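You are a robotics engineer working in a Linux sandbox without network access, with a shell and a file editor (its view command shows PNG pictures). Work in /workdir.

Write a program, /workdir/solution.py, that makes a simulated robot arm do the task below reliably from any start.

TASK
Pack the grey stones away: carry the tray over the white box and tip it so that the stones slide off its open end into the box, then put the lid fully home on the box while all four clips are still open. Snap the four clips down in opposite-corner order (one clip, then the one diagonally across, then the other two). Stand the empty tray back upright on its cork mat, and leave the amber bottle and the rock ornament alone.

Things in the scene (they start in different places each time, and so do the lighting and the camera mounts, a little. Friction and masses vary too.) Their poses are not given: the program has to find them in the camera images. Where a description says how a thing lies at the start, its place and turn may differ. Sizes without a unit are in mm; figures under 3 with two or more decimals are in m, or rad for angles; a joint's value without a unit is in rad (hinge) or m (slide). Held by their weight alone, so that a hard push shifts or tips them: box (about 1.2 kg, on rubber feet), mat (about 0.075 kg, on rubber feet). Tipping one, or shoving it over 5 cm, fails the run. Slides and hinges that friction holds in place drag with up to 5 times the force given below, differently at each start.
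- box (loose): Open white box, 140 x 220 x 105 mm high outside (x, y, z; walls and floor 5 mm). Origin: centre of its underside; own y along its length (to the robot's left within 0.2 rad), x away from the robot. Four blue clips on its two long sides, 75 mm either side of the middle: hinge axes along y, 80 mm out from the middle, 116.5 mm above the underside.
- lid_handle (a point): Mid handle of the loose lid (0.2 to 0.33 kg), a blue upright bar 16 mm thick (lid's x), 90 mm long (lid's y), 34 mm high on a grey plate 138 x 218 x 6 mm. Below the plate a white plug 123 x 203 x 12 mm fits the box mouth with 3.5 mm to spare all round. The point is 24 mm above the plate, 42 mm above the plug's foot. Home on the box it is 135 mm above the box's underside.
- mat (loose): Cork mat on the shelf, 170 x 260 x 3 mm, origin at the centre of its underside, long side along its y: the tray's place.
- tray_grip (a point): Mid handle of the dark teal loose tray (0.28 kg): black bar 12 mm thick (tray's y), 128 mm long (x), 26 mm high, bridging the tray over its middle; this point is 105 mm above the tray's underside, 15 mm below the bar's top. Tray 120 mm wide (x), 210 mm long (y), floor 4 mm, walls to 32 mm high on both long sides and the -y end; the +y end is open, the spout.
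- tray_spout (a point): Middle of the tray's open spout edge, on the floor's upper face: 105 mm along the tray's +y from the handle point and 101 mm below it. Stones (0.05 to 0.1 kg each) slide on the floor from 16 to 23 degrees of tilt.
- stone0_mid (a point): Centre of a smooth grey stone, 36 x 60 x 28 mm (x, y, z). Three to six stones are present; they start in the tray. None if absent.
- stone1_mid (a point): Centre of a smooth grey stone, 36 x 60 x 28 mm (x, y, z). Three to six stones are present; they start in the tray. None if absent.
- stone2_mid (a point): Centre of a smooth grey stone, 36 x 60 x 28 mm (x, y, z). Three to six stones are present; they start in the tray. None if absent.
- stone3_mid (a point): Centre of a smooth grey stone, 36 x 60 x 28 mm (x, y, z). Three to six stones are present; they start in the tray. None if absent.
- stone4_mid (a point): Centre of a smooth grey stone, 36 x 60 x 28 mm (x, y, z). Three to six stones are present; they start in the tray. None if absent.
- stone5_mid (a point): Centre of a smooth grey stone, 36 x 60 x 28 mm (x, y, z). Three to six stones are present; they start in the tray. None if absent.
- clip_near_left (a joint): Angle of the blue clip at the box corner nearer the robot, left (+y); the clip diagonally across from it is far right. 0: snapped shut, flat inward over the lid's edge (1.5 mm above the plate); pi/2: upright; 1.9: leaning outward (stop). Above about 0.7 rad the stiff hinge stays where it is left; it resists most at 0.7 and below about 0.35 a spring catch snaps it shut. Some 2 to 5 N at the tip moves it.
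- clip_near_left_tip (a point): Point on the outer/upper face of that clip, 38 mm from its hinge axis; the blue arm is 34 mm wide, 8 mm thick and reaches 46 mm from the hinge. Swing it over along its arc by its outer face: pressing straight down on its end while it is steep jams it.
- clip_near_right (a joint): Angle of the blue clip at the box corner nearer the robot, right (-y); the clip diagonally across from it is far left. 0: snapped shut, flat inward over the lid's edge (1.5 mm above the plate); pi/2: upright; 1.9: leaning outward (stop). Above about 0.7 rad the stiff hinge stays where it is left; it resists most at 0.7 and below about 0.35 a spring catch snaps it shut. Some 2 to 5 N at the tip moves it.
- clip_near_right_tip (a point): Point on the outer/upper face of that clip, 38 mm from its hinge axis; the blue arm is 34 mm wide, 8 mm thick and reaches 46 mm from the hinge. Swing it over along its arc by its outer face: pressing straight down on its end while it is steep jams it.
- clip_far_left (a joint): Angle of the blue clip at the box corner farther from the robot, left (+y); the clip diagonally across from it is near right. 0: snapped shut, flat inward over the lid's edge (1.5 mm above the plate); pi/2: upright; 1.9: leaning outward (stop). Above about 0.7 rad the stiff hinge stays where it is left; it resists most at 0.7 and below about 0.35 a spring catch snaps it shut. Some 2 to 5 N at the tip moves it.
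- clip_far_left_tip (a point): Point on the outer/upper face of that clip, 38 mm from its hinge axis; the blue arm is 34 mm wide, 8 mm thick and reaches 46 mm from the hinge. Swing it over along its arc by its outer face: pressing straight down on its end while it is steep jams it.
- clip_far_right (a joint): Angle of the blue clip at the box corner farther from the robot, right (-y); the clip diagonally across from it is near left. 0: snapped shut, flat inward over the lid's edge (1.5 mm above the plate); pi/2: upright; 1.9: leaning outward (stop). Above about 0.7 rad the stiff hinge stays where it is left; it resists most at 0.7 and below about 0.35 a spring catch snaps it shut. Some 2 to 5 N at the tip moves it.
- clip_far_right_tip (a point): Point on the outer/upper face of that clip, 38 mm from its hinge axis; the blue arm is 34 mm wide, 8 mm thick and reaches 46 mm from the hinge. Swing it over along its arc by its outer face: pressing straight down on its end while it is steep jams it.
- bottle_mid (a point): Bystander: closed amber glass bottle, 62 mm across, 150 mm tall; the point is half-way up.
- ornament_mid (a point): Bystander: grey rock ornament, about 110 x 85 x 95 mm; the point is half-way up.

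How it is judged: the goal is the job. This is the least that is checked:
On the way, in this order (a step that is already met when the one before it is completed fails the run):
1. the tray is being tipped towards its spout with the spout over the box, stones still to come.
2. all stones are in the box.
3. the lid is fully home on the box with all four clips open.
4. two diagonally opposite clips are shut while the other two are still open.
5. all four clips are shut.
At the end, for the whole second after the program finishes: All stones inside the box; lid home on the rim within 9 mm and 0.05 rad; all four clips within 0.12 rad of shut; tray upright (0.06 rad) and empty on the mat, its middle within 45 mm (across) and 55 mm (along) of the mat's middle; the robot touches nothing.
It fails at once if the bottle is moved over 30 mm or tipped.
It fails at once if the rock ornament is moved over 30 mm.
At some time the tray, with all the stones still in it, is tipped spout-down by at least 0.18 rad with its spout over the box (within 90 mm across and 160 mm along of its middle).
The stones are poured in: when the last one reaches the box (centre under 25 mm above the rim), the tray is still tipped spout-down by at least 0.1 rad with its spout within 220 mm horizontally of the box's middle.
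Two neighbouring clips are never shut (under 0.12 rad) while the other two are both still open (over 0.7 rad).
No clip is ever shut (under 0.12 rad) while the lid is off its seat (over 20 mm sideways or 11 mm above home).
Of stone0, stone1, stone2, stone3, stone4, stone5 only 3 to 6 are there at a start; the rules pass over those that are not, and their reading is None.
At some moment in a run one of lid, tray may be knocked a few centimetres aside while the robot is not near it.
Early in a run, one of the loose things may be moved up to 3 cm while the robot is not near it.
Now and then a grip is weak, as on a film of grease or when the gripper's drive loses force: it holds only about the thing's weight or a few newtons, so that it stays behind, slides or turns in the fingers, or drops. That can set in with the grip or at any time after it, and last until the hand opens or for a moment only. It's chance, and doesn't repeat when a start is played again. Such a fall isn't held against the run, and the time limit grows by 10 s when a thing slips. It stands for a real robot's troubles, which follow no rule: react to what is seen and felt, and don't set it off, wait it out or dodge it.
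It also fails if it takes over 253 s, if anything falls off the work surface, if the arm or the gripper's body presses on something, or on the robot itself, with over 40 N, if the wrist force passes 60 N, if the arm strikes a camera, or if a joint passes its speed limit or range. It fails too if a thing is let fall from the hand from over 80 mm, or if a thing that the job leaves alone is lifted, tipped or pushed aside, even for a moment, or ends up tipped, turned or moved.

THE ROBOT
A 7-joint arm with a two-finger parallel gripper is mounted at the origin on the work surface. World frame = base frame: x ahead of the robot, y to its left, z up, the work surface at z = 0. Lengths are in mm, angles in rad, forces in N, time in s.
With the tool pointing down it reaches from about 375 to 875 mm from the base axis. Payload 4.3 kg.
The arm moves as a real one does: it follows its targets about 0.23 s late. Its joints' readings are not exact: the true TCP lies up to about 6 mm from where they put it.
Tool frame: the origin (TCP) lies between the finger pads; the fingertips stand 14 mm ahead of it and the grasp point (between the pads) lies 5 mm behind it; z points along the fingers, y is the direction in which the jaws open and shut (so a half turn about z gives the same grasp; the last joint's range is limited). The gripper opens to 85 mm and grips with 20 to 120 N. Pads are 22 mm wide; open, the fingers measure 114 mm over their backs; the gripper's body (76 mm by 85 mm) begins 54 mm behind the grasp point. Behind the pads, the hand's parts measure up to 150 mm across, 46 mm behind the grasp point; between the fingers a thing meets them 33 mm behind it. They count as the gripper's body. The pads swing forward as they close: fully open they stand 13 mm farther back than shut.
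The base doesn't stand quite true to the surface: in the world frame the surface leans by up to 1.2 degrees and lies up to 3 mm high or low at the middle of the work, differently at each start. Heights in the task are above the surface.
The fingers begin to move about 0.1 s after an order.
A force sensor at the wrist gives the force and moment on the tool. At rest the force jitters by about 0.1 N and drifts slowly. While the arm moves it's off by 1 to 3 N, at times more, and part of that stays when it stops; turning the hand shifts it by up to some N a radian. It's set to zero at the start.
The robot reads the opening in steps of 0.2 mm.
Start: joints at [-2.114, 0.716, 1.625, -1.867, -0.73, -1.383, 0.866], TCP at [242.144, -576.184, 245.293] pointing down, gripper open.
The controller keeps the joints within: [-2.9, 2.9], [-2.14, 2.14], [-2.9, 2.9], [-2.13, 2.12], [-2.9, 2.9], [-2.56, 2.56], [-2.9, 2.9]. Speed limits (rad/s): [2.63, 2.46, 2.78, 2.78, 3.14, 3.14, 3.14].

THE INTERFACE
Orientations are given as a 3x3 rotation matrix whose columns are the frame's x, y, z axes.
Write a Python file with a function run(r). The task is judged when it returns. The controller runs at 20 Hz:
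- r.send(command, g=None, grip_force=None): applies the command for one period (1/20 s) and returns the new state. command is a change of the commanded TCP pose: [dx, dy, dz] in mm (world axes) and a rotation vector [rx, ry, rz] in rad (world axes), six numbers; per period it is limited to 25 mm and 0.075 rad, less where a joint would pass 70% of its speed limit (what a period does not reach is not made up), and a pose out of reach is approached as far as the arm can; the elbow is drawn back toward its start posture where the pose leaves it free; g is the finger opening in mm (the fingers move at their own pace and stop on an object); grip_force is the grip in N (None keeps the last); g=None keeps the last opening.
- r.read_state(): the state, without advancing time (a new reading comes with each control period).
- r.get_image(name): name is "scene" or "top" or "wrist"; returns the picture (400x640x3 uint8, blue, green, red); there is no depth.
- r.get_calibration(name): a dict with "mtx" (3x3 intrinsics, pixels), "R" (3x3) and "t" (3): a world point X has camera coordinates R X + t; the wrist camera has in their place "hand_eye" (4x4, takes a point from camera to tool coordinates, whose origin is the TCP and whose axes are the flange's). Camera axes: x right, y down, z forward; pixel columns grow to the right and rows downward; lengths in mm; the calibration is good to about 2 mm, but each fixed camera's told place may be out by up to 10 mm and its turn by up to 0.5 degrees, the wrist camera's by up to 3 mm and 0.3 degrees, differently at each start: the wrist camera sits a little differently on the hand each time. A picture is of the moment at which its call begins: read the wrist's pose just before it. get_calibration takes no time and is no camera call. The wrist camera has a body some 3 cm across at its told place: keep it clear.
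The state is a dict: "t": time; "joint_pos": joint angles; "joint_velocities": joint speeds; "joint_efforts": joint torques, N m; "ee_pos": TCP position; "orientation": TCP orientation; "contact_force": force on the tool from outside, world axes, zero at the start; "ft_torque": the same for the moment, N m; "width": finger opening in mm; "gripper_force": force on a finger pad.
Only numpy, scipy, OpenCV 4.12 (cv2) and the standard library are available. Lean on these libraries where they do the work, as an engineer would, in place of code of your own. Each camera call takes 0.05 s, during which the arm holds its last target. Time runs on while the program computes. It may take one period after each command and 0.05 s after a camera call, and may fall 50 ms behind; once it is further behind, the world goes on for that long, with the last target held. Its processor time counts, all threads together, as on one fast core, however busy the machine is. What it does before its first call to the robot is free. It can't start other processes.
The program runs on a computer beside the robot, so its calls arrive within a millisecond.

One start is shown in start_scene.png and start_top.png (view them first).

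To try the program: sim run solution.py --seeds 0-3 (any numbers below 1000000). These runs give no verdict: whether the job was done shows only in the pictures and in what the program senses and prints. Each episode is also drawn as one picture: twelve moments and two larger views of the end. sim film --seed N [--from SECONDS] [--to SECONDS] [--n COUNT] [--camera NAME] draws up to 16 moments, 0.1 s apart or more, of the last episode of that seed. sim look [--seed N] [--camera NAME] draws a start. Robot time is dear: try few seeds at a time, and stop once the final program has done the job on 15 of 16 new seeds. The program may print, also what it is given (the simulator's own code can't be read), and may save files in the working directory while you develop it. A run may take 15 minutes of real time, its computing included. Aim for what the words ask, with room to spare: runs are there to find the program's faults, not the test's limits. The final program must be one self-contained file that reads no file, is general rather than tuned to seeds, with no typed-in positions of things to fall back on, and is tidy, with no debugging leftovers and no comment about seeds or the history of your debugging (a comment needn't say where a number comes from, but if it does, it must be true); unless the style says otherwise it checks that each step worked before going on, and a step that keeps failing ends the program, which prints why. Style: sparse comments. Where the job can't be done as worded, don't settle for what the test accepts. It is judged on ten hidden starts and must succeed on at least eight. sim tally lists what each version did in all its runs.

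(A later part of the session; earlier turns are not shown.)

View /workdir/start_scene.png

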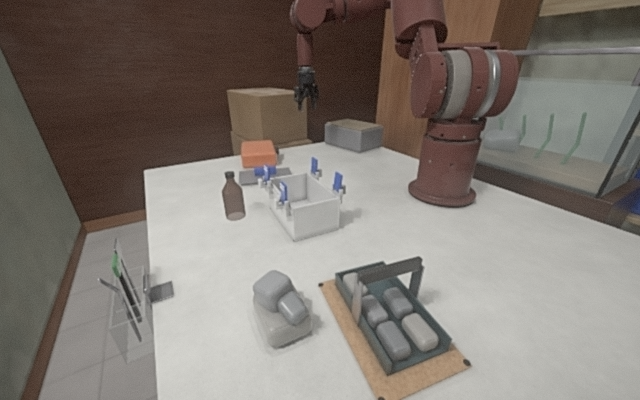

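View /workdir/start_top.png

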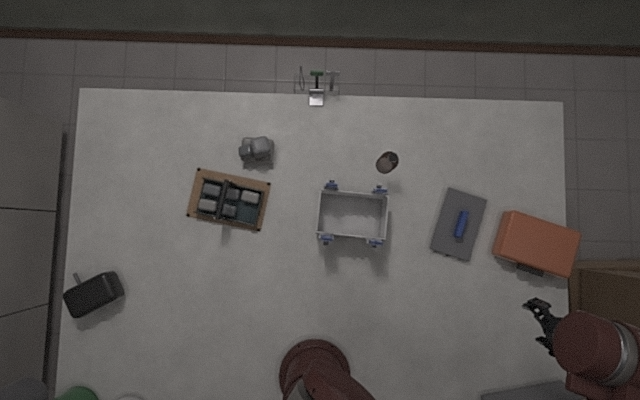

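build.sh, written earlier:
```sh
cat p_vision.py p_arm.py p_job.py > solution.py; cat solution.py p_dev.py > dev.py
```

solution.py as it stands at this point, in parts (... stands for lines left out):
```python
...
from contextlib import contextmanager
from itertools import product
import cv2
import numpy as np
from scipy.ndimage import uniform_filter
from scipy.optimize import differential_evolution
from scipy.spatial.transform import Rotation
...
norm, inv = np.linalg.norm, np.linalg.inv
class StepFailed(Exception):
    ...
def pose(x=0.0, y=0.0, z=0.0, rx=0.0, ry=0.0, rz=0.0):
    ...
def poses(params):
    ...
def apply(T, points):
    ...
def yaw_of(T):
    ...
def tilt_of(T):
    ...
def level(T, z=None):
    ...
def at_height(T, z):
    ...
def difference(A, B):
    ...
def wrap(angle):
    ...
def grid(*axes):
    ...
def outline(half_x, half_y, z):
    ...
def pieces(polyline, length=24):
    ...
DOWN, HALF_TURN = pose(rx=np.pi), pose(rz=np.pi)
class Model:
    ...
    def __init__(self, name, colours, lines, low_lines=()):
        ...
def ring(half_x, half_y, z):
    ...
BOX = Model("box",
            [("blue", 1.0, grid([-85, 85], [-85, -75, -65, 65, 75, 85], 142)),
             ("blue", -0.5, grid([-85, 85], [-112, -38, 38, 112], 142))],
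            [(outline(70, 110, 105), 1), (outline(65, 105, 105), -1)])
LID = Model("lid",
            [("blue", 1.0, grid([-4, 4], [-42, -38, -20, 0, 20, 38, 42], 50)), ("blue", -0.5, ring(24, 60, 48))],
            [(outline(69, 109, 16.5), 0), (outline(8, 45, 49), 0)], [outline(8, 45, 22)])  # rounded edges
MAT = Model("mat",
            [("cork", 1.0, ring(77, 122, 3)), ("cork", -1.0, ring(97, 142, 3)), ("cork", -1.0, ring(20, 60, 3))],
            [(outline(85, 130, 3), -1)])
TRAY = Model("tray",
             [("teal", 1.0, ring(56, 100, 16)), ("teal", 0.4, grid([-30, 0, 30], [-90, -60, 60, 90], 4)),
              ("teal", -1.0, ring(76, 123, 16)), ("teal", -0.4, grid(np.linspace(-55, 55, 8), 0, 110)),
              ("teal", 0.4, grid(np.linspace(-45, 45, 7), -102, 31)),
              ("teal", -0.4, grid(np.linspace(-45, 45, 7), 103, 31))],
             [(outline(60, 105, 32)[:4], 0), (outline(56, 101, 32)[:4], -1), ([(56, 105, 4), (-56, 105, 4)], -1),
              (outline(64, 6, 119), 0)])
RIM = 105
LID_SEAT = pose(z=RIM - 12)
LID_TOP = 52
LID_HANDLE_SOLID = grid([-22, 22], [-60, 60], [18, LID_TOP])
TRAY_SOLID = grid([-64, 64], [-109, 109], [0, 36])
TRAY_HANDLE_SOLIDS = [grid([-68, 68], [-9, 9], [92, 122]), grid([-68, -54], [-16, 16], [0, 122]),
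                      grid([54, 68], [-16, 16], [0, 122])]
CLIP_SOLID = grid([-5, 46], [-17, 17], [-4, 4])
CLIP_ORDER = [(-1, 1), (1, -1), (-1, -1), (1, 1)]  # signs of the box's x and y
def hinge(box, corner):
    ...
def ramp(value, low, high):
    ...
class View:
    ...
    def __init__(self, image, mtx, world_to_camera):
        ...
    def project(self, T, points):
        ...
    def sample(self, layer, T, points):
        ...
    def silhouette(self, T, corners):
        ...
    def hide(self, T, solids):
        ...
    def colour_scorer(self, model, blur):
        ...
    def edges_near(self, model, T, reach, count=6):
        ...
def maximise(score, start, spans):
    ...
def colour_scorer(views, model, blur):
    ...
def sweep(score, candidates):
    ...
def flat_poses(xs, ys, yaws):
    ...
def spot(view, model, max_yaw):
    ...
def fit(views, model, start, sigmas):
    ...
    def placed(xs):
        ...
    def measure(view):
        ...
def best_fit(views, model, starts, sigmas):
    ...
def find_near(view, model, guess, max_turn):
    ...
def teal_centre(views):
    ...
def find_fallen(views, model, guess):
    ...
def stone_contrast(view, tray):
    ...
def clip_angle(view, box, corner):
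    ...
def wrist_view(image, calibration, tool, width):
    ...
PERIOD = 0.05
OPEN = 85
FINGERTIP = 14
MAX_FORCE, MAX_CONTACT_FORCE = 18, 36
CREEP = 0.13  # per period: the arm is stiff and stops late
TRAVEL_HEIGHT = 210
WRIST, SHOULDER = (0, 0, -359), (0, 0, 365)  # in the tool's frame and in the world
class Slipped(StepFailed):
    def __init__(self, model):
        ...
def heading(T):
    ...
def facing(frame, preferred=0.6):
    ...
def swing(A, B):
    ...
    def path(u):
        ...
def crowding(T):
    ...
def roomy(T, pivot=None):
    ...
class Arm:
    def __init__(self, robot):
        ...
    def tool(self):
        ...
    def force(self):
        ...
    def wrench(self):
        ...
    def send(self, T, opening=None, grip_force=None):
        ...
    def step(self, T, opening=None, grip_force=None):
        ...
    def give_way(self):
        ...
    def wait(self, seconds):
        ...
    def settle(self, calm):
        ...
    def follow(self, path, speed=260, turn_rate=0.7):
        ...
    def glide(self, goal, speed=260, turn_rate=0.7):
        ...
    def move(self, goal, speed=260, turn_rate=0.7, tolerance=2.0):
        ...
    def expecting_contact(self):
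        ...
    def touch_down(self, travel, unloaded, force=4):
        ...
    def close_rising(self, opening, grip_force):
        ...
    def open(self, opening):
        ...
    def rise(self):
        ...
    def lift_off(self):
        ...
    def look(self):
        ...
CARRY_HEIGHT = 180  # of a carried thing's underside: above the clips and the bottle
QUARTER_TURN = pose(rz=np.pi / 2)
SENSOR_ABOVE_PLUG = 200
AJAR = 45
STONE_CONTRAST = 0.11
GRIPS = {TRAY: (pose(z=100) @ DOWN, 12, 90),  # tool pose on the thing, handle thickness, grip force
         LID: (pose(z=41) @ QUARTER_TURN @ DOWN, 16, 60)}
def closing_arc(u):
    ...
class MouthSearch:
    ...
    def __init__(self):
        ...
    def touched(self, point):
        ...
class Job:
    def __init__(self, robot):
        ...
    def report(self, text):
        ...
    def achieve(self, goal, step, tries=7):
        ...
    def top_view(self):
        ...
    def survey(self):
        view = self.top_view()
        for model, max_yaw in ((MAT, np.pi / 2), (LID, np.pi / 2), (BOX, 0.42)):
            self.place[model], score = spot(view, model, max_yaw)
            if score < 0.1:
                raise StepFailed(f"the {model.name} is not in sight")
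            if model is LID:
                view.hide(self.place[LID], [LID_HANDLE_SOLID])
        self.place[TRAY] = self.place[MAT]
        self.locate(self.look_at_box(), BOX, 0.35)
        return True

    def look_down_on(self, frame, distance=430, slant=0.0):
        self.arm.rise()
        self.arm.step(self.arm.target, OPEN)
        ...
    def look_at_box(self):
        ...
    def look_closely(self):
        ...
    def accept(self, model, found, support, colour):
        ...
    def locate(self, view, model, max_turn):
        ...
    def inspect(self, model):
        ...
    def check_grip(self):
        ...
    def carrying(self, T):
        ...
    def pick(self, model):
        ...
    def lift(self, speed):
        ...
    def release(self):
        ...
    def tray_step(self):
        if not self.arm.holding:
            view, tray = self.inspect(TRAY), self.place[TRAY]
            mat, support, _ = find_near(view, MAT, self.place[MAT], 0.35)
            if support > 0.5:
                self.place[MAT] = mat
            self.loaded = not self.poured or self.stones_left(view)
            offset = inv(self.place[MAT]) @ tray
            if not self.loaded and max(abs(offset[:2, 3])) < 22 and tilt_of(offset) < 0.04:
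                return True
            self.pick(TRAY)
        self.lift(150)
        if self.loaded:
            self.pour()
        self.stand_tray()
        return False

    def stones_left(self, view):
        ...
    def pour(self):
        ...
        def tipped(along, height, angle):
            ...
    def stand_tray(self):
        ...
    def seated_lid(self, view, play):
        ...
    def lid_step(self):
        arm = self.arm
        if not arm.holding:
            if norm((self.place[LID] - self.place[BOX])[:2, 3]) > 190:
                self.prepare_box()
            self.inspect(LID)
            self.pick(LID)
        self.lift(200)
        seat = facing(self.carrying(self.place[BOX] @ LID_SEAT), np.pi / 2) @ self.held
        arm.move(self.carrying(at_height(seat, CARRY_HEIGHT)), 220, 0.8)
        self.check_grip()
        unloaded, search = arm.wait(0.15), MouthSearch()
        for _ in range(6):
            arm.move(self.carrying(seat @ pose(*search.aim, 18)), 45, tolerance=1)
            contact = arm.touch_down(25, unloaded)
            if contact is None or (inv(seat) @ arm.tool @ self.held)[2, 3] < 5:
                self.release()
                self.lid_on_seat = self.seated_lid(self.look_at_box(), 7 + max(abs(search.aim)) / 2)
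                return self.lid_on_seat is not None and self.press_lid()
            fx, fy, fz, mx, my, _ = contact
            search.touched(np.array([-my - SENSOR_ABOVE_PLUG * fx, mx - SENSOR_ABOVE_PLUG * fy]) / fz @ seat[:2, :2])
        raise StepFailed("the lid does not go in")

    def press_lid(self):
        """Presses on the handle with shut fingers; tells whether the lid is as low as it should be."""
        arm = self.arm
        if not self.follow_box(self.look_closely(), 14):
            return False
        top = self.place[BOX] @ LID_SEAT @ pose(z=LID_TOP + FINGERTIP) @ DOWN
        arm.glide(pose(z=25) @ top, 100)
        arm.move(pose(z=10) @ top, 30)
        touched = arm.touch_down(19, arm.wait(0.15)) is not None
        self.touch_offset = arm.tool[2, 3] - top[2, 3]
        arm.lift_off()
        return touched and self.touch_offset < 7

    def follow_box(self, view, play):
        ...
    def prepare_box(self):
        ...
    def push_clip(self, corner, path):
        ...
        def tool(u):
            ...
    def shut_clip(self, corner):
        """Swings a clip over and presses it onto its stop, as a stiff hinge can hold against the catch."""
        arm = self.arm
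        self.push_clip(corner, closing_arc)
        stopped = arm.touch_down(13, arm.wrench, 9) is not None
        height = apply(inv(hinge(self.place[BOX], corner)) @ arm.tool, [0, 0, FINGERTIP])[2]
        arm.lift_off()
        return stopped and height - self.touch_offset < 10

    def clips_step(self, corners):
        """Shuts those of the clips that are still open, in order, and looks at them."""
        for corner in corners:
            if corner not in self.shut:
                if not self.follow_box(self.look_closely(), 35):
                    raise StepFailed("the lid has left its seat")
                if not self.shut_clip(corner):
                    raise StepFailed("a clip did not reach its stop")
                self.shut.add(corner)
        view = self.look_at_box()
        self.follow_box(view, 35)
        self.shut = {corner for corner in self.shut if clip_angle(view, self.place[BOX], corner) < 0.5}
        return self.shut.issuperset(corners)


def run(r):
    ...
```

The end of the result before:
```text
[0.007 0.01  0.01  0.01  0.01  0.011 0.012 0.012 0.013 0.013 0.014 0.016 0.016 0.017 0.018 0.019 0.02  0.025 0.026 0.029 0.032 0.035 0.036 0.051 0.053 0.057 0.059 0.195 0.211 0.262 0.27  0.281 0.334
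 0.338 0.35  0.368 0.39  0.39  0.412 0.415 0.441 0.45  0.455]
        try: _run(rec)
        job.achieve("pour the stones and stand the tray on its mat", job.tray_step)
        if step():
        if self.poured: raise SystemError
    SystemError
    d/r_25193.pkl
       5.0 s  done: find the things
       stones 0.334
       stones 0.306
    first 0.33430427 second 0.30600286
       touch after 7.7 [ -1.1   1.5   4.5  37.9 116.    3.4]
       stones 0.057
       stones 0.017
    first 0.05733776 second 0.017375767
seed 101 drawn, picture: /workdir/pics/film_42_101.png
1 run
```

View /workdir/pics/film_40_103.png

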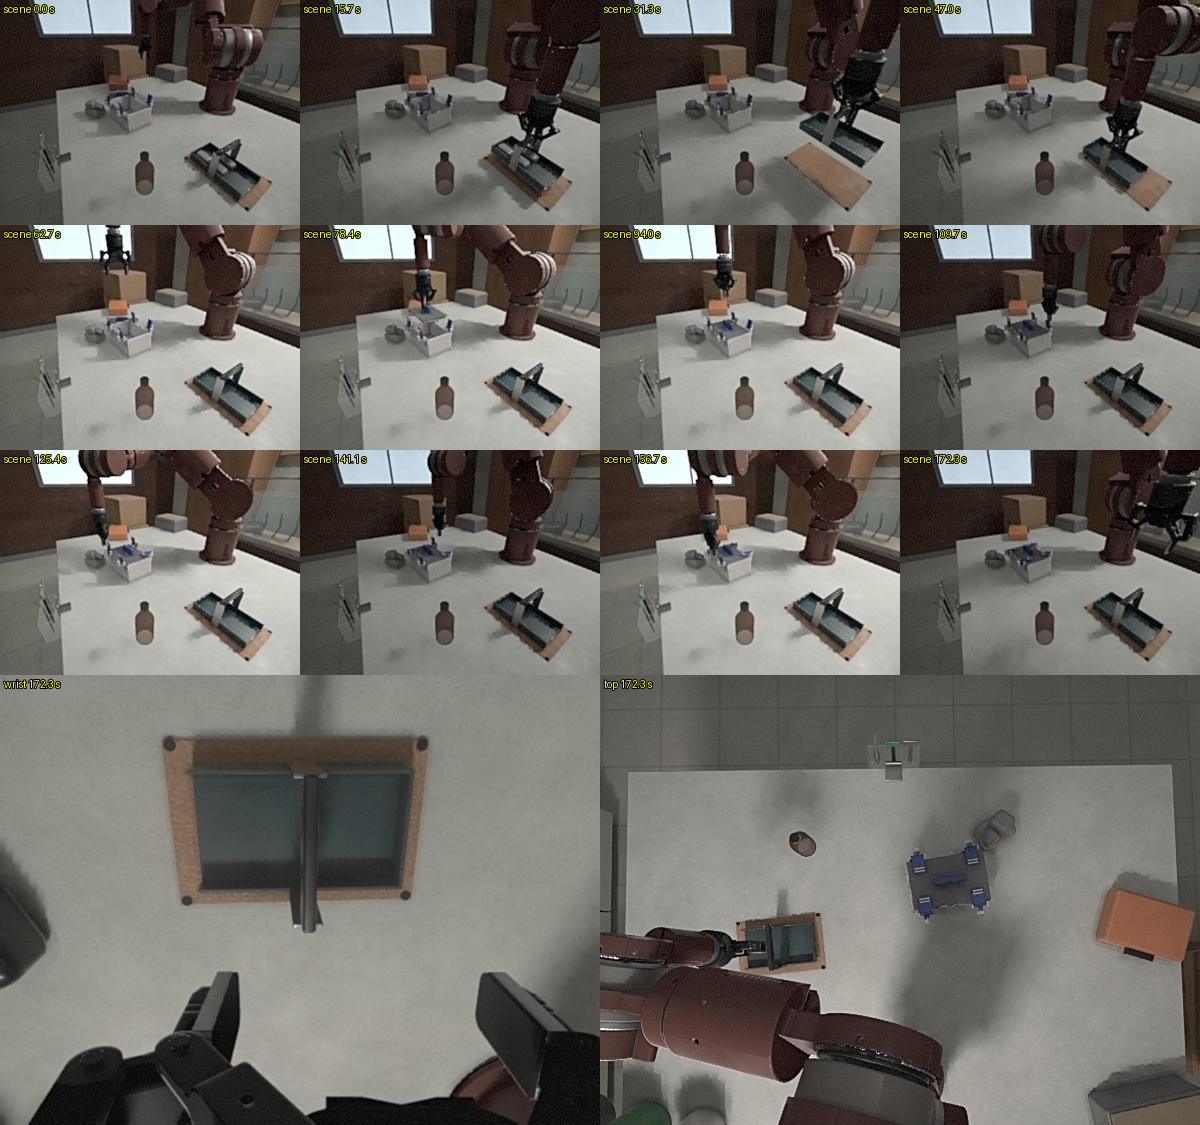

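```bash
cd /workdir && python3 - <<'E'
s=open('p_job.py').read()
s=s.replace('''                return True
            self.pick(TRAY)
''','''                return True
            if self.poured:
                self.report("stones are left in the tray" if self.loaded else "the tray is off its place on the mat")
            self.pick(TRAY)
''')
s=s.replace('''                return self.lid_on_seat is not None and self.press_lid()
''','''                if self.lid_on_seat is None or not self.press_lid():
                    raise StepFailed("the lid is not fully home")
                return True
''')
s=s.replace('''        return self.shut.issuperset(corners)
''','''        if not self.shut.issuperset(corners):
            raise StepFailed("a clip still looks open")
        return True
''')
open('p_job.py','w').write(s)
E
sh build.sh; awk 'length>120' solution.py; md5sum solution.py; sim run solution.py --seeds 104-107
```

```text
71bf74496036ed9ec84fc8c0cae0108e  solution.py
seed 104: ran (151.45 s, 3.55 s of it while the program computed)
  peaks (forces smoothed over 0.04 s; joint_speed as a share of its limit): {'wrist_N': 33.55, 'joint_speed': 0.44}
  printed:
       5.0 s  done: find the things
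      39.2 s  done: pour the stones and stand the tray on its mat
      80.7 s  done: put the lid home
     112.5 s  done: shut one diagonal pair of clips
     146.6 s  done: shut all four clips
     149.7 s  done: leave the empty tray on its mat
seed 105: ran (141.12 s, 3.67 s of it while the program computed)
  peaks (forces smoothed over 0.04 s; joint_speed as a share of its limit): {'wrist_N': 23.91, 'joint_speed': 0.34}
  printed:
       5.0 s  done: find the things
      36.6 s  done: pour the stones and stand the tray on its mat
      73.5 s  done: put the lid home
     104.1 s  done: shut one diagonal pair of clips
     136.4 s  done: shut all four clips
     139.4 s  done: leave the empty tray on its mat
seed 106: ran (146.68 s, 3.83 s of it while the program computed)
  peaks (forces smoothed over 0.04 s; joint_speed as a share of its limit): {'wrist_N': 25.81, 'joint_speed': 0.41}
  printed:
       5.0 s  done: find the things
      37.8 s  done: pour the stones and stand the tray on its mat
      77.1 s  done: put the lid home
     108.3 s  done: shut one diagonal pair of clips
     141.7 s  done: shut all four clips
     144.9 s  done: leave the empty tray on its mat
seed 107: ran (144.27 s, 3.52 s of it while the program computed)
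  peaks (forces smoothed over 0.04 s; joint_speed as a share of its limit): {'wrist_N': 25.81, 'joint_speed': 0.35}
  printed:
       5.4 s  done: find the things
      35.0 s  done: pour the stones and stand the tray on its mat
      75.5 s  done: put the lid home
     106.1 s  done: shut one diagonal pair of clips
     139.5 s  done: shut all four clips
     142.6 s  done: leave the empty tray on its mat
seed 104 drawn, picture: /workdir/pics/film_46_104.png
seed 105 drawn, picture: /workdir/pics/film_46_105.png
seed 106 drawn, picture: /workdir/pics/film_46_106.png
seed 107 drawn, picture: /workdir/pics/film_46_107.png
4 run
```

```bash
cd /workdir && sim film --seed 104 --from 42 --to 42 --n 1 --camera wrist; sim film --seed 104 --from 0 --to 0 --n 1 --camera top; ls -t pics | head -4; python3 -c "
import cv2,glob,os
for f in sorted(glob.glob('pics/*'),key=os.path.getmtime)[-3:]: print(f,cv2.imread(f).shape)"
```

```text
picture: /workdir/pics/part_2_104.png
picture: /workdir/pics/part_3_104.png
part_3_104.png
part_2_104.png
film_46_107.png
film_46_106.png
pics/film_46_107.png (1125, 1200, 3)
pics/part_2_104.png (450, 1200, 3)
pics/part_3_104.png (450, 1200, 3)
```

```bash
cd /workdir && cat > ver.py <<'E'
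# usage: ver.py run_no seed:t_pour_done:t_clips_done ...
import sys,subprocess,cv2,numpy as np,glob,os
def film(seed,t,cam):
    o=subprocess.run(f'sim film --seed {seed} --from {t} --to {t} --n 1 --camera {cam}',shell=True,capture_output=True,text=True).stdout
    im=cv2.imread(o.split()[-1]); return im[:,:600]
rows=[]
for a in sys.argv[1:]:
    s,tp,tc=a.split(':')
    end=cv2.imread(max(glob.glob(f'pics/film_*_{s}.png'),key=os.path.getmtime))[675:,600:]
    rows.append(np.hstack([film(s,8.3,'wrist'),film(s,float(tp)+2.5,'wrist'),film(s,float(tc)-0.1,'wrist'),end]))
cv2.imwrite('m.png',cv2.resize(np.vstack(rows),None,fx=.8,fy=.8,interpolation=cv2.INTER_AREA))
E
python3 ver.py 104:39.2:146.6 105:36.6:136.4 106:37.8:141.7 107:35:139.5
```

View /workdir/m.png

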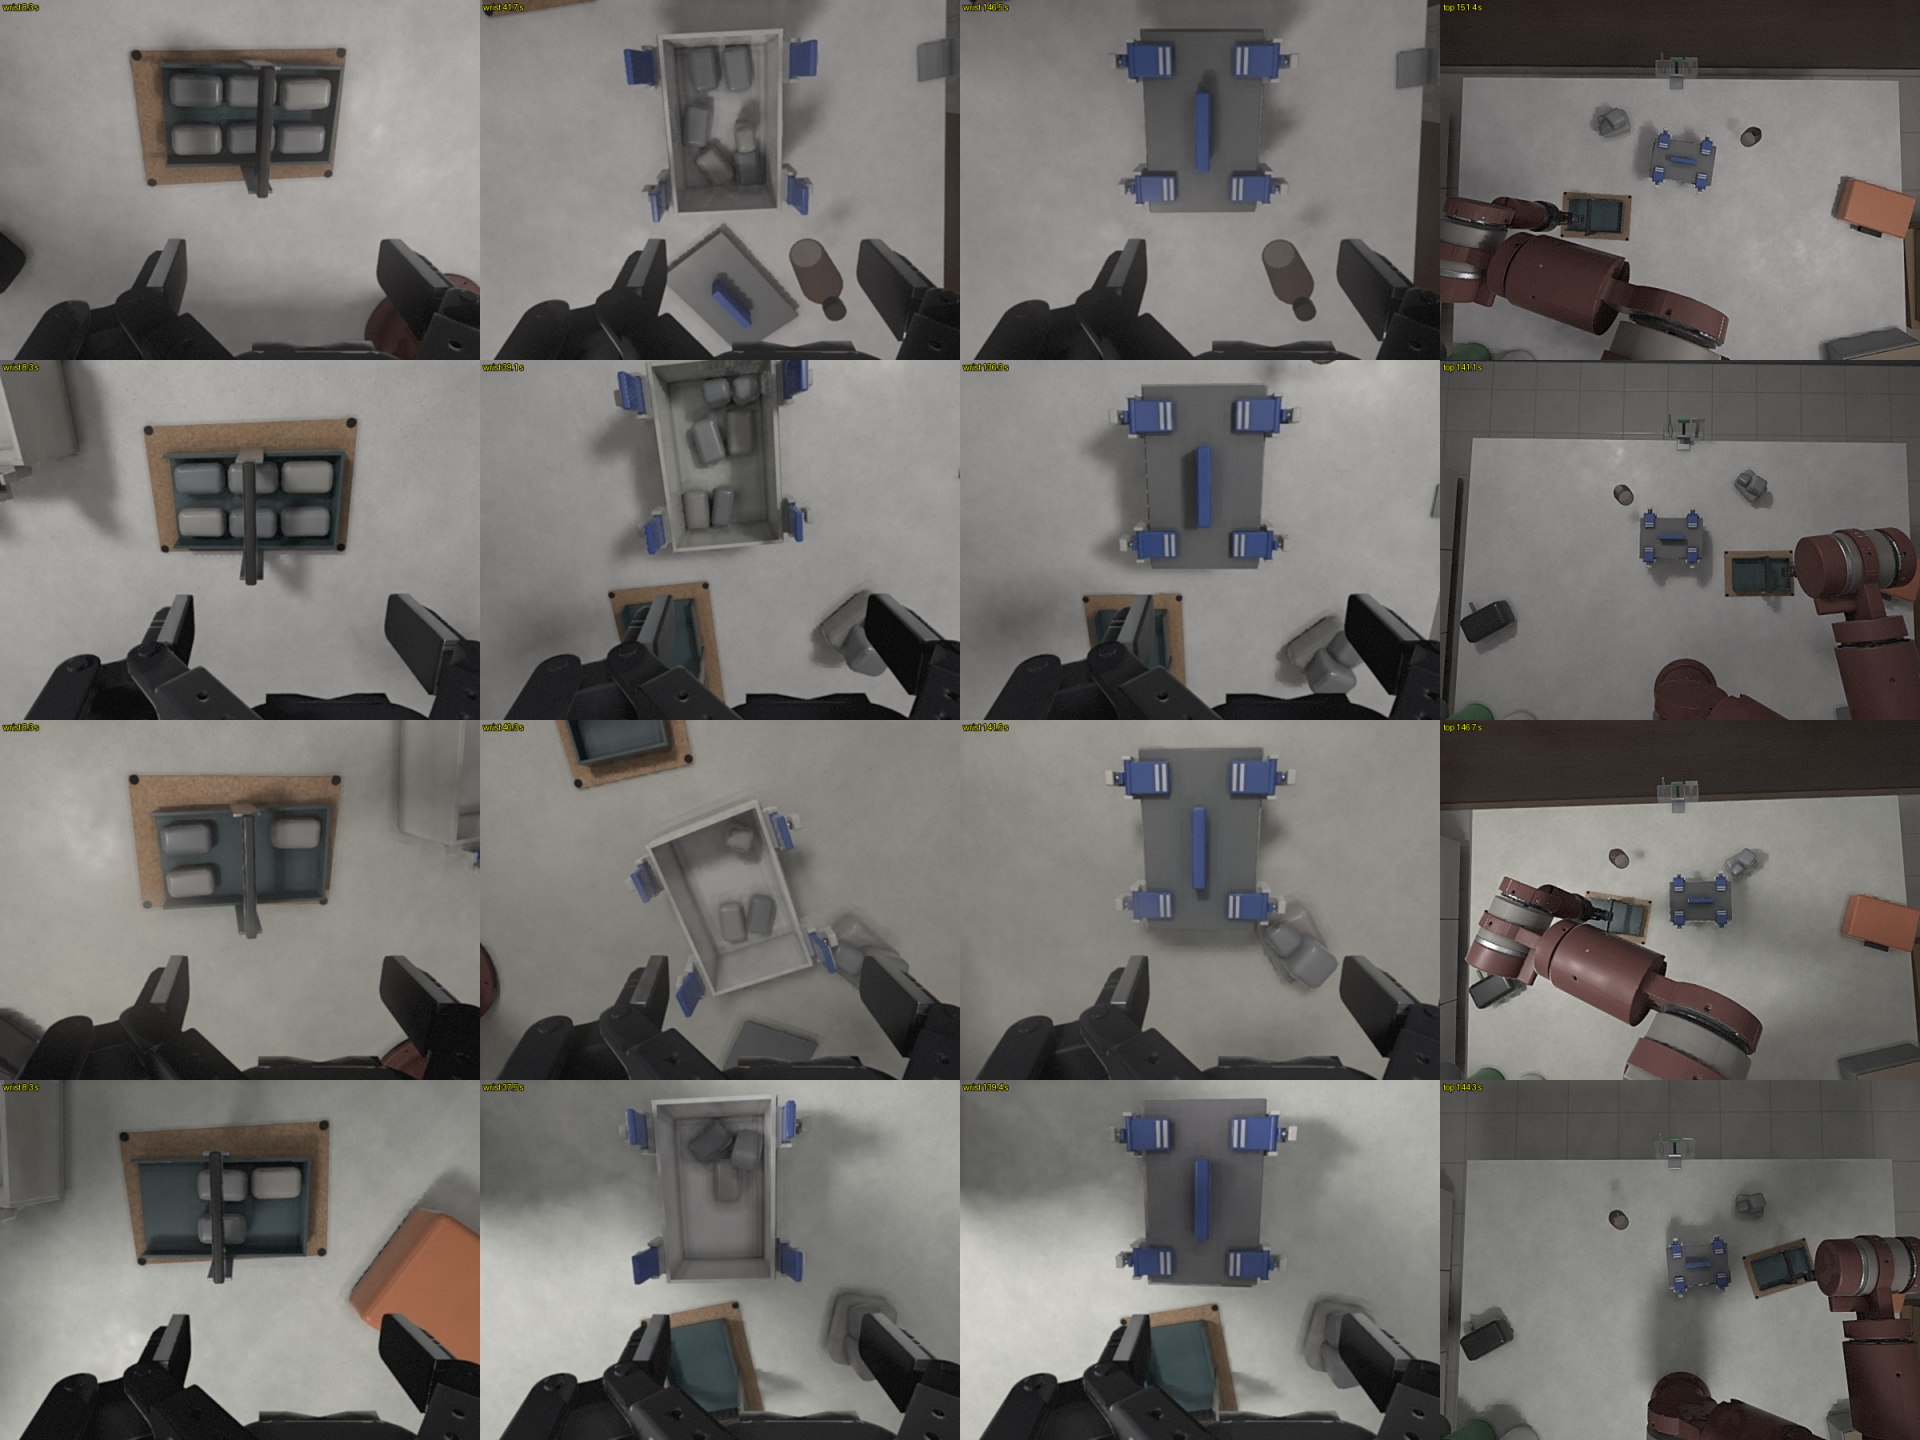

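```bash
cd /workdir && cat > batch.sh <<'E'
sim run solution.py --seeds $1 | tee o.txt
python3 ver.py $(python3 - <<'P'
import re
for b in re.split(r'(?m)^(?=seed \d+: )',open('o.txt').read()):
    m=re.match(r'seed (\d+): ',b)
    if m:
        g=lambda k,d:(re.search(r'([\d.]+) s  done: '+k,b) or [0,d])[1]
        print(f"{m[1]}:{g('pour','20')}:{g('shut all','25')}")
P
)
E
sh batch.sh 108-111
```

View /workdir/m.png

```text
seed 108: ran (154.87 s, 3.57 s of it while the program computed)
  peaks (forces smoothed over 0.04 s; joint_speed as a share of its limit): {'wrist_N': 32.45, 'joint_speed': 0.33}
  printed:
       5.0 s  done: find the things
      33.5 s  done: pour the stones and stand the tray on its mat
      70.3 s  done: put the lid home
     102.3 s  done: shut one diagonal pair of clips
     119.4 s  a clip did not reach its stop
     150.7 s  done: shut all four clips
     153.2 s  done: leave the empty tray on its mat
seed 109: ran (143.86 s, 3.51 s of it while the program computed)
  peaks (forces smoothed over 0.04 s; joint_speed as a share of its limit): {'wrist_N': 27.06, 'joint_speed': 0.42}
  printed:
       5.0 s  done: find the things
      36.1 s  done: pour the stones and stand the tray on its mat
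      73.5 s  done: put the lid home
     106.2 s  done: shut one diagonal pair of clips
     138.8 s  done: shut all four clips
     142.1 s  done: leave the empty tray on its mat
seed 110: ran (169.38 s, 4.38 s of it while the program computed)
  peaks (forces smoothed over 0.04 s; joint_speed as a share of its limit): {'wrist_N': 25.71, 'joint_speed': 0.47}
  printed:
       4.9 s  done: find the things
      39.4 s  done: pour the stones and stand the tray on its mat
      82.9 s  done: put the lid home
     114.5 s  done: shut one diagonal pair of clips
     148.2 s  done: shut all four clips
     151.5 s  the tray is off its place on the mat
     167.7 s  done: leave the empty tray on its mat
seed 111: ran (143.74 s, 3.54 s of it while the program computed)
  peaks (forces smoothed over 0.04 s; joint_speed as a share of its limit): {'wrist_N': 24.44, 'joint_speed': 0.42}
  printed:
       5.2 s  done: find the things
      36.9 s  done: pour the stones and stand the tray on its mat
      75.9 s  done: put the lid home
     106.3 s  done: shut one diagonal pair of clips
     138.9 s  done: shut all four clips
     142.1 s  done: leave the empty tray on its mat
seed 108 drawn, picture: /workdir/pics/film_50_108.png
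seed 109 drawn, picture: /workdir/pics/film_50_109.png
seed 110 drawn, picture: /workdir/pics/film_50_110.png
seed 111 drawn, picture: /workdir/pics/film_50_111.png
4 run
```

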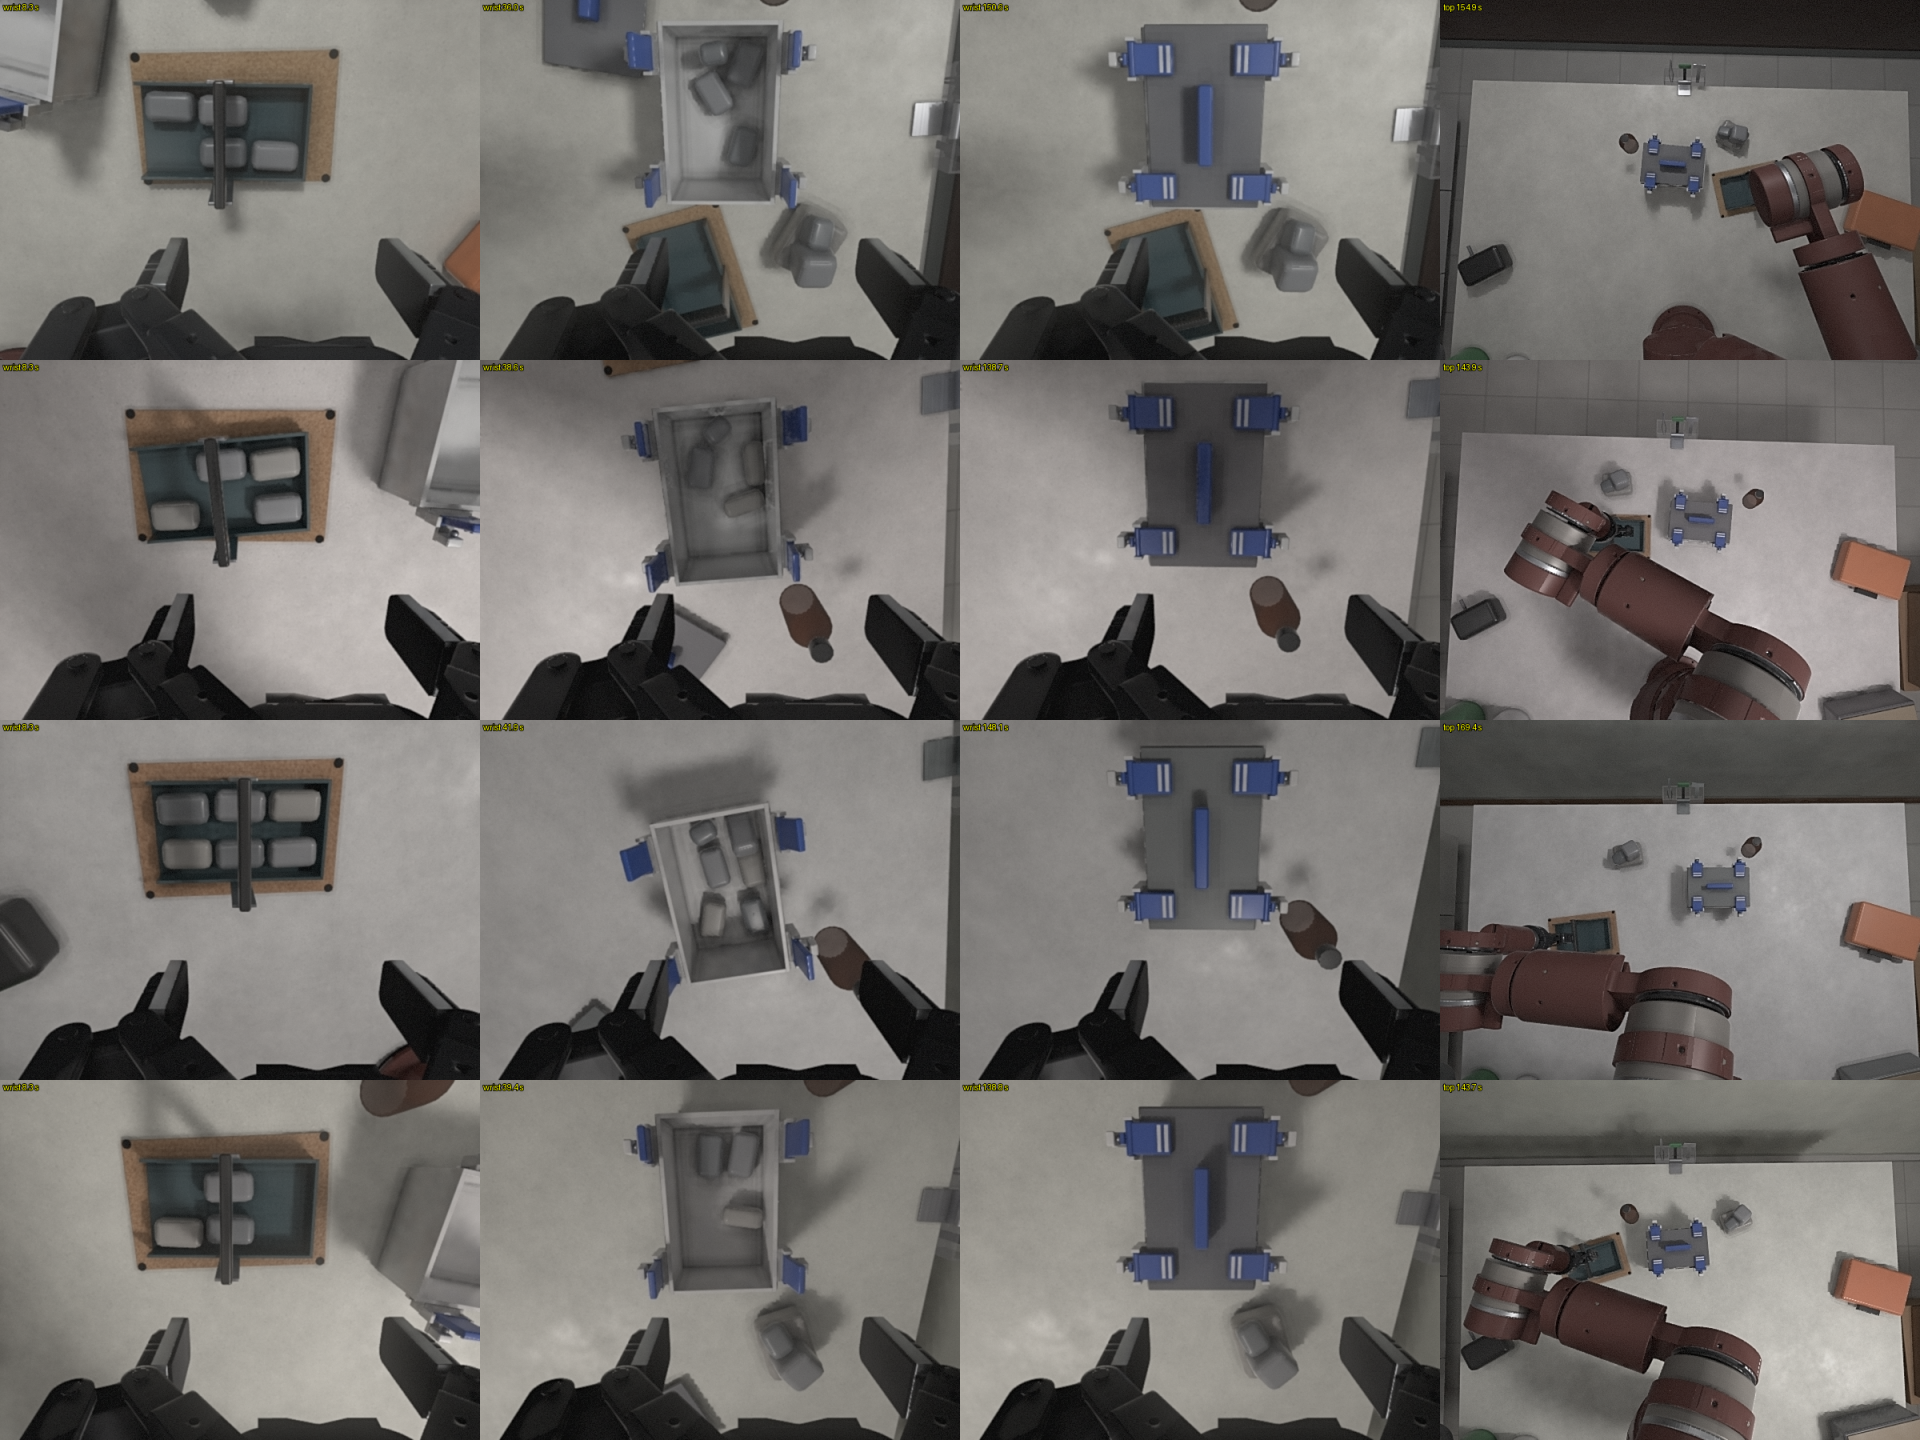

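```bash
cd /workdir && cp dev.py dev1.py && cat >> dev1.py <<'E'

def sc(self, corner):
    arm = self.arm
    self.push_clip(corner, closing_arc)
    w=arm.wrench
    stopped = arm.touch_down(13, w, 9) is not None
    height = apply(inv(hinge(self.place[BOX], corner)) @ arm.tool, [0, 0, FINGERTIP])[2]
    print('   CLIP',arm.state['t'],corner,w[:3],stopped,round(height,1),round(self.touch_offset,1))
    arm.lift_off()
    return stopped and height - self.touch_offset < 10
Job.shut_clip=sc
E
sim run dev1.py --seeds 108 | grep -v 'fit' | tail -42; cat tr.py
```

```text
       loc 2 8.1 mat [ 548.6   -234.3     -3.8     -0.001   -0.002    0.251] 0.8 0.6
       loc 3 10.5 tray [ 534.6   -221.8      1.5     -0.002   -0.021    0.221] 0.7 1.07
       loc 5 17.5 box [613.5    53.6     1.1     0.003  -0.004  -0.042] 0.72 0.38
       touch after 6.4 [ -0.9  -1.7   4.7 105.9  56.1  30.1]
       loc 7 33.5 tray [ 547.9   -235.2      0.1      0.004   -0.014    0.251] 0.7 1.37
       loc 7 33.5 mat [ 549.    -234.9     -3.8      0.001   -0.007    0.252] 0.84 0.8
       stones 0.023
      33.5 s  done: pour the stones and stand the tray on its mat
       loc 8 36.7 box [617.4    48.4     1.4     0.003  -0.004  -0.044] 0.77 0.85
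      clip 1.75  clip 1.60  clip 1.60  clip 1.50   loc 9 38.7 lid [460.7   224.     -1.2     0.002  -0.013  -0.205] 0.63 1.0
       loc 10 42.3 lid [459.1   226.1    -2.      0.015  -0.013  -0.21 ] 0.71 0.71
       touch after 16.3 [  -1.1   -0.9    4.3  276.9 -149.    25.7]
       loc 13 61.4 lid [618.8    51.9    93.      0.005  -0.005  -0.046] 0.72 1.0
       loc 14 64.4 lid [616.3    56.8    94.      0.005  -0.017  -0.047] 0.74 1.0
       touch after 6.6 [ -1.    0.1   6.7   7.4 202.8  12.6]
      70.8 s  done: put the lid home
       loc 15 71.9 lid [616.3    56.5    94.4     0.007  -0.01   -0.045] 0.74 1.0
       touch after 11.4 [    1.9    -8.1     9.  -1496.1  -369.8   -40.6]
       CLIP 85.0083 (-1, 1) [ 3.441  1.826 12.932] True 5.5 3.8
       loc 16 87.2 lid [615.8    57.     93.8     0.008  -0.01   -0.045] 0.71 1.0
       touch after 10.3 [  -0.9   -2.5   18.1 -505.3   15.6   16.2]
       CLIP 99.2083 (1, -1) [-3.917  1.081  9.617] True 8.4 3.8
       loc 17 102.6 lid [620.     51.5    93.6     0.003  -0.01   -0.044] 0.68 1.0
      clip 0.10  clip 0.00 102.6 s  done: shut one diagonal pair of clips
       loc 18 105.6 lid [616.3    56.6    94.2     0.008  -0.015  -0.043] 0.7 1.0
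       touch after 10.8 None
       CLIP 118.9917 (-1, -1) [ 3.124 -0.119 14.364] False 6.4 3.8
     119.5 s  a clip did not reach its stop
       loc 19 120.9 lid [615.7    57.2    93.6     0.008  -0.012  -0.045] 0.74 1.0
       touch after 11.8 [ -1.9   0.1  12.1  92.8 270.5   9.7]
       CLIP 134.15 (-1, -1) [-0.253  0.067  0.021] True 4.4 3.8
       loc 20 136.1 lid [615.7    57.2    93.6     0.008  -0.011  -0.045] 0.7 1.0
       touch after 7.3 [  -1.4   -1.2    9.4 -338.9  267.9   -4.3]
       CLIP 147.4583 (1, 1) [-2.499 -0.053  3.433] True 9.7 3.8
       loc 21 150.8 lid [619.7    51.5    94.3     0.007  -0.005  -0.044] 0.66 1.0
      clip 0.15  clip 0.15  clip 0.05  clip 0.05 150.8 s  done: shut all four clips
       loc 22 153.4 tray [ 547.6   -234.8     -0.3      0.004   -0.012    0.249] 0.72 1.4
       loc 22 153.4 mat [ 548.8   -234.4     -4.1      0.001   -0.006    0.252] 0.83 0.79
       stones 0.026
     153.4 s  done: leave the empty tray on its mat
seed 108 drawn, picture: /workdir/pics/film_51_108.png
1 run
import sys,pickle,numpy as np
np.set_printoptions(precision=2,suppress=True,linewidth=200)
cal,shots,log,fits=pickle.load(open(sys.argv[1],'rb'));a,b,k=float(sys.argv[2]),float(sys.argv[3]),int(sys.argv[4])
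for c,g,s in [l for l in log if a<=l[2]['t']<=b][::k]: print('%.2f'%s['t'],s['ee_pos'].round(1),s['contact_force'].round(1),s['ft_torque'],round(s['width'],1),round(s['gripper_force']),s['joint_pos'] if len(sys.argv)>5 else '')
```

```bash
cd /workdir && f=$(ls -t d/r_*.pkl | head -1); python3 - $f <<'E'
import sys,pickle,numpy as np,cv2
cal,shots,log,fits=pickle.load(open(sys.argv[1],'rb'))
t=np.array([l[2]['t'] for l in log]);z=np.array([l[2]['ee_pos'][2] for l in log]);F=np.array([l[2]['contact_force'] for l in log])
for te in (85.0,99.2,119.0,134.15,147.45):
    m=np.flatnonzero((t>te-6)&(t<te))[::4]
    print(te,' '.join('%.1f:%.0f'%(z[i],F[i,2]) for i in m))
E
```

```text
85.0 156.4:12 154.4:13 152.5:14 150.9:13 149.6:13 148.8:13 148.4:12 148.0:12 147.6:11 147.2:11 146.8:11 146.4:11 146.0:10 145.5:10 145.1:10 144.7:9 144.3:8 143.8:8 143.4:8 143.0:7 142.6:7 142.1:7 141.7:6 141.3:6 140.8:5 140.4:5 139.0:4 138.1:5 137.6:19 137.4:30
99.2 168.1:6 166.2:7 164.1:8 162.1:9 160.5:11 159.3:12 157.5:14 155.1:15 153.3:11 151.8:10 150.8:9 150.3:9 149.9:9 149.3:9 148.8:9 148.2:9 147.7:9 147.2:8 146.6:8 146.1:7 145.6:7 145.0:7 144.5:6 144.0:6 143.4:6 142.9:6 142.4:5 141.8:5 140.8:6 140.0:25
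119.0 155.7:12 153.8:15 152.0:16 150.4:15 149.2:14 148.5:15 148.2:14 147.8:13 147.4:13 147.0:13 146.6:13 146.2:12 145.8:12 145.3:12 144.9:12 144.5:11 144.1:11 143.6:11 143.2:10 142.8:9 142.3:9 141.9:8 141.5:8 141.1:7 140.6:7 140.2:7 139.7:6 139.3:6 138.7:6 138.2:6
134.15 155.5:-1 153.3:0 151.4:-1 149.7:-0 148.5:-0 147.6:0 147.3:-0 146.9:-0 146.5:-0 146.1:-0 145.7:-0 145.2:-0 144.8:-0 144.1:-0 143.1:0 142.7:0 142.1:-0 141.6:-0 141.0:-0 140.5:-0 140.0:-0 139.5:0 139.0:-0 138.4:-0 137.9:-0 137.4:0 137.0:6 136.6:6 136.1:8 135.9:17
147.45 172.9:-1 172.2:1 171.8:2 170.4:3 168.6:3 166.5:3 164.3:3 162.6:5 160.9:7 159.4:5 158.1:7 155.8:7 153.8:6 152.3:4 150.5:4 148.3:3 147.9:2 147.4:2 146.8:2 146.3:1 145.9:1 145.3:1 144.7:1 144.2:1 143.7:0 143.2:-0 142.7:-0 142.2:-0 141.9:9 141.7:16
```

```bash
cd /workdir && python3 - <<'E'
import glob,pickle,numpy as np
for f in sorted(glob.glob('d/r_*.pkl')):
    cal,shots,log,fits=pickle.load(open(f,'rb'))
    B=[P for k,m,st,P,q in fits if m=='box' and q>5]
    if not B: continue
    B=B[-1];out=[]
    for c,g,s in log:
        p=np.linalg.inv(B)@np.r_[s['ee_pos'],1]
        if s['width']<3 and s['contact_force'][2]>4.5 and abs(p[0])<15 and abs(p[1])<15: out.append(p[2]-159)
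    L=[(np.linalg.inv(B)@P) for k,m,st,P,q in fits if m=='lid' and q>5 and 80<P[2,3]<110]
    if out: print(f,'touch',round(min(out),1),'lid z',[round(T[2,3]-93,1).item() for T in L],'tilt',[round(np.arccos(min(1,T[2,2])),3).item() for T in L],'xy0',L[0][:2,3].round(1),L[1][:2,3].round(1))
E
```

```text
d/r_13961.pkl touch 1.1 lid z [-0.6, 0.0, 0.0, -0.1, 0.3, 0.6, 0.0, 1.3] tilt [0.011, 0.012, 0.012, 0.015, 0.012, 0.012, 0.012, 0.006] xy0 [ 1.1 -2.5] [0.7 1.9]
d/r_2140.pkl touch -1.7 lid z [5.5, -1.2, -1.3, -1.3, -0.6, -1.0, -1.5, -0.1] tilt [0.016, 0.01, 0.007, 0.006, 0.009, 0.007, 0.005, 0.008] xy0 [-0.2 -0.2] [-2.9  1. ]
d/r_32177.pkl touch 0.4 lid z [3.0, -2.3, -1.8, 0.0, 3.8, -2.0, -2.1, 2.7] tilt [0.01, 0.016, 0.016, 0.001, 0.011, 0.014, 0.019, 0.003] xy0 [-0.7  0.1] [-3.3  0.8]
d/r_6278.pkl touch 3.3 lid z [-1.4, -0.4, 0.0, -0.6, -0.8, -0.2, -0.8, -0.8, -0.1] tilt [0.003, 0.014, 0.008, 0.008, 0.006, 0.012, 0.01, 0.009, 0.005] xy0 [1.5 3.8] [-1.2  8.6]
```

```bash
cd /workdir && sed -i 's/arm.touch_down(13, arm.wrench, 9)/arm.touch_down(21, arm.wrench, 9)/; s/self.look_closely(), 14)/self.look_closely(), 18)/; s/self.touch_offset < 7$/self.touch_offset < 8/; s/arm.touch_down(19, arm.wait/arm.touch_down(22, arm.wait/' p_job.py && sh build.sh && grep -n 'touch_down(\|touch_offset <\|look_closely(), ' solution.py; python3 -m pyflakes solution.py 2>&1 | head; python3 - <<'E'
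import re,ast
s=open('solution.py').read();t=ast.parse(s)
names={n.name for n in ast.walk(t) if isinstance(n,(ast.FunctionDef,ast.ClassDef))}|{n.id for n in ast.walk(t) if isinstance(n,ast.Name)}|{n.attr for n in ast.walk(t) if isinstance(n,ast.Attribute) and isinstance(n.ctx,ast.Store)}
import builtins
print([n for n in names if len(re.findall(r'\b'+n+r'\b',s))<2 and not hasattr(builtins,n)])
E
```

```text
527:    def touch_down(self, travel, unloaded, force=4):
734:            arm.touch_down(8, arm.wait(0.15))
806:        if arm.touch_down(20, unloaded) is None:
836:            contact = arm.touch_down(25, unloaded)
850:        if not self.follow_box(self.look_closely(), 18):
855:        touched = arm.touch_down(22, arm.wait(0.15)) is not None
858:        return touched and self.touch_offset < 8
898:        stopped = arm.touch_down(21, arm.wrench, 9) is not None
901:        return stopped and height - self.touch_offset < 10
907:                if not self.follow_box(self.look_closely(), 35):
['run', 'focal']
```

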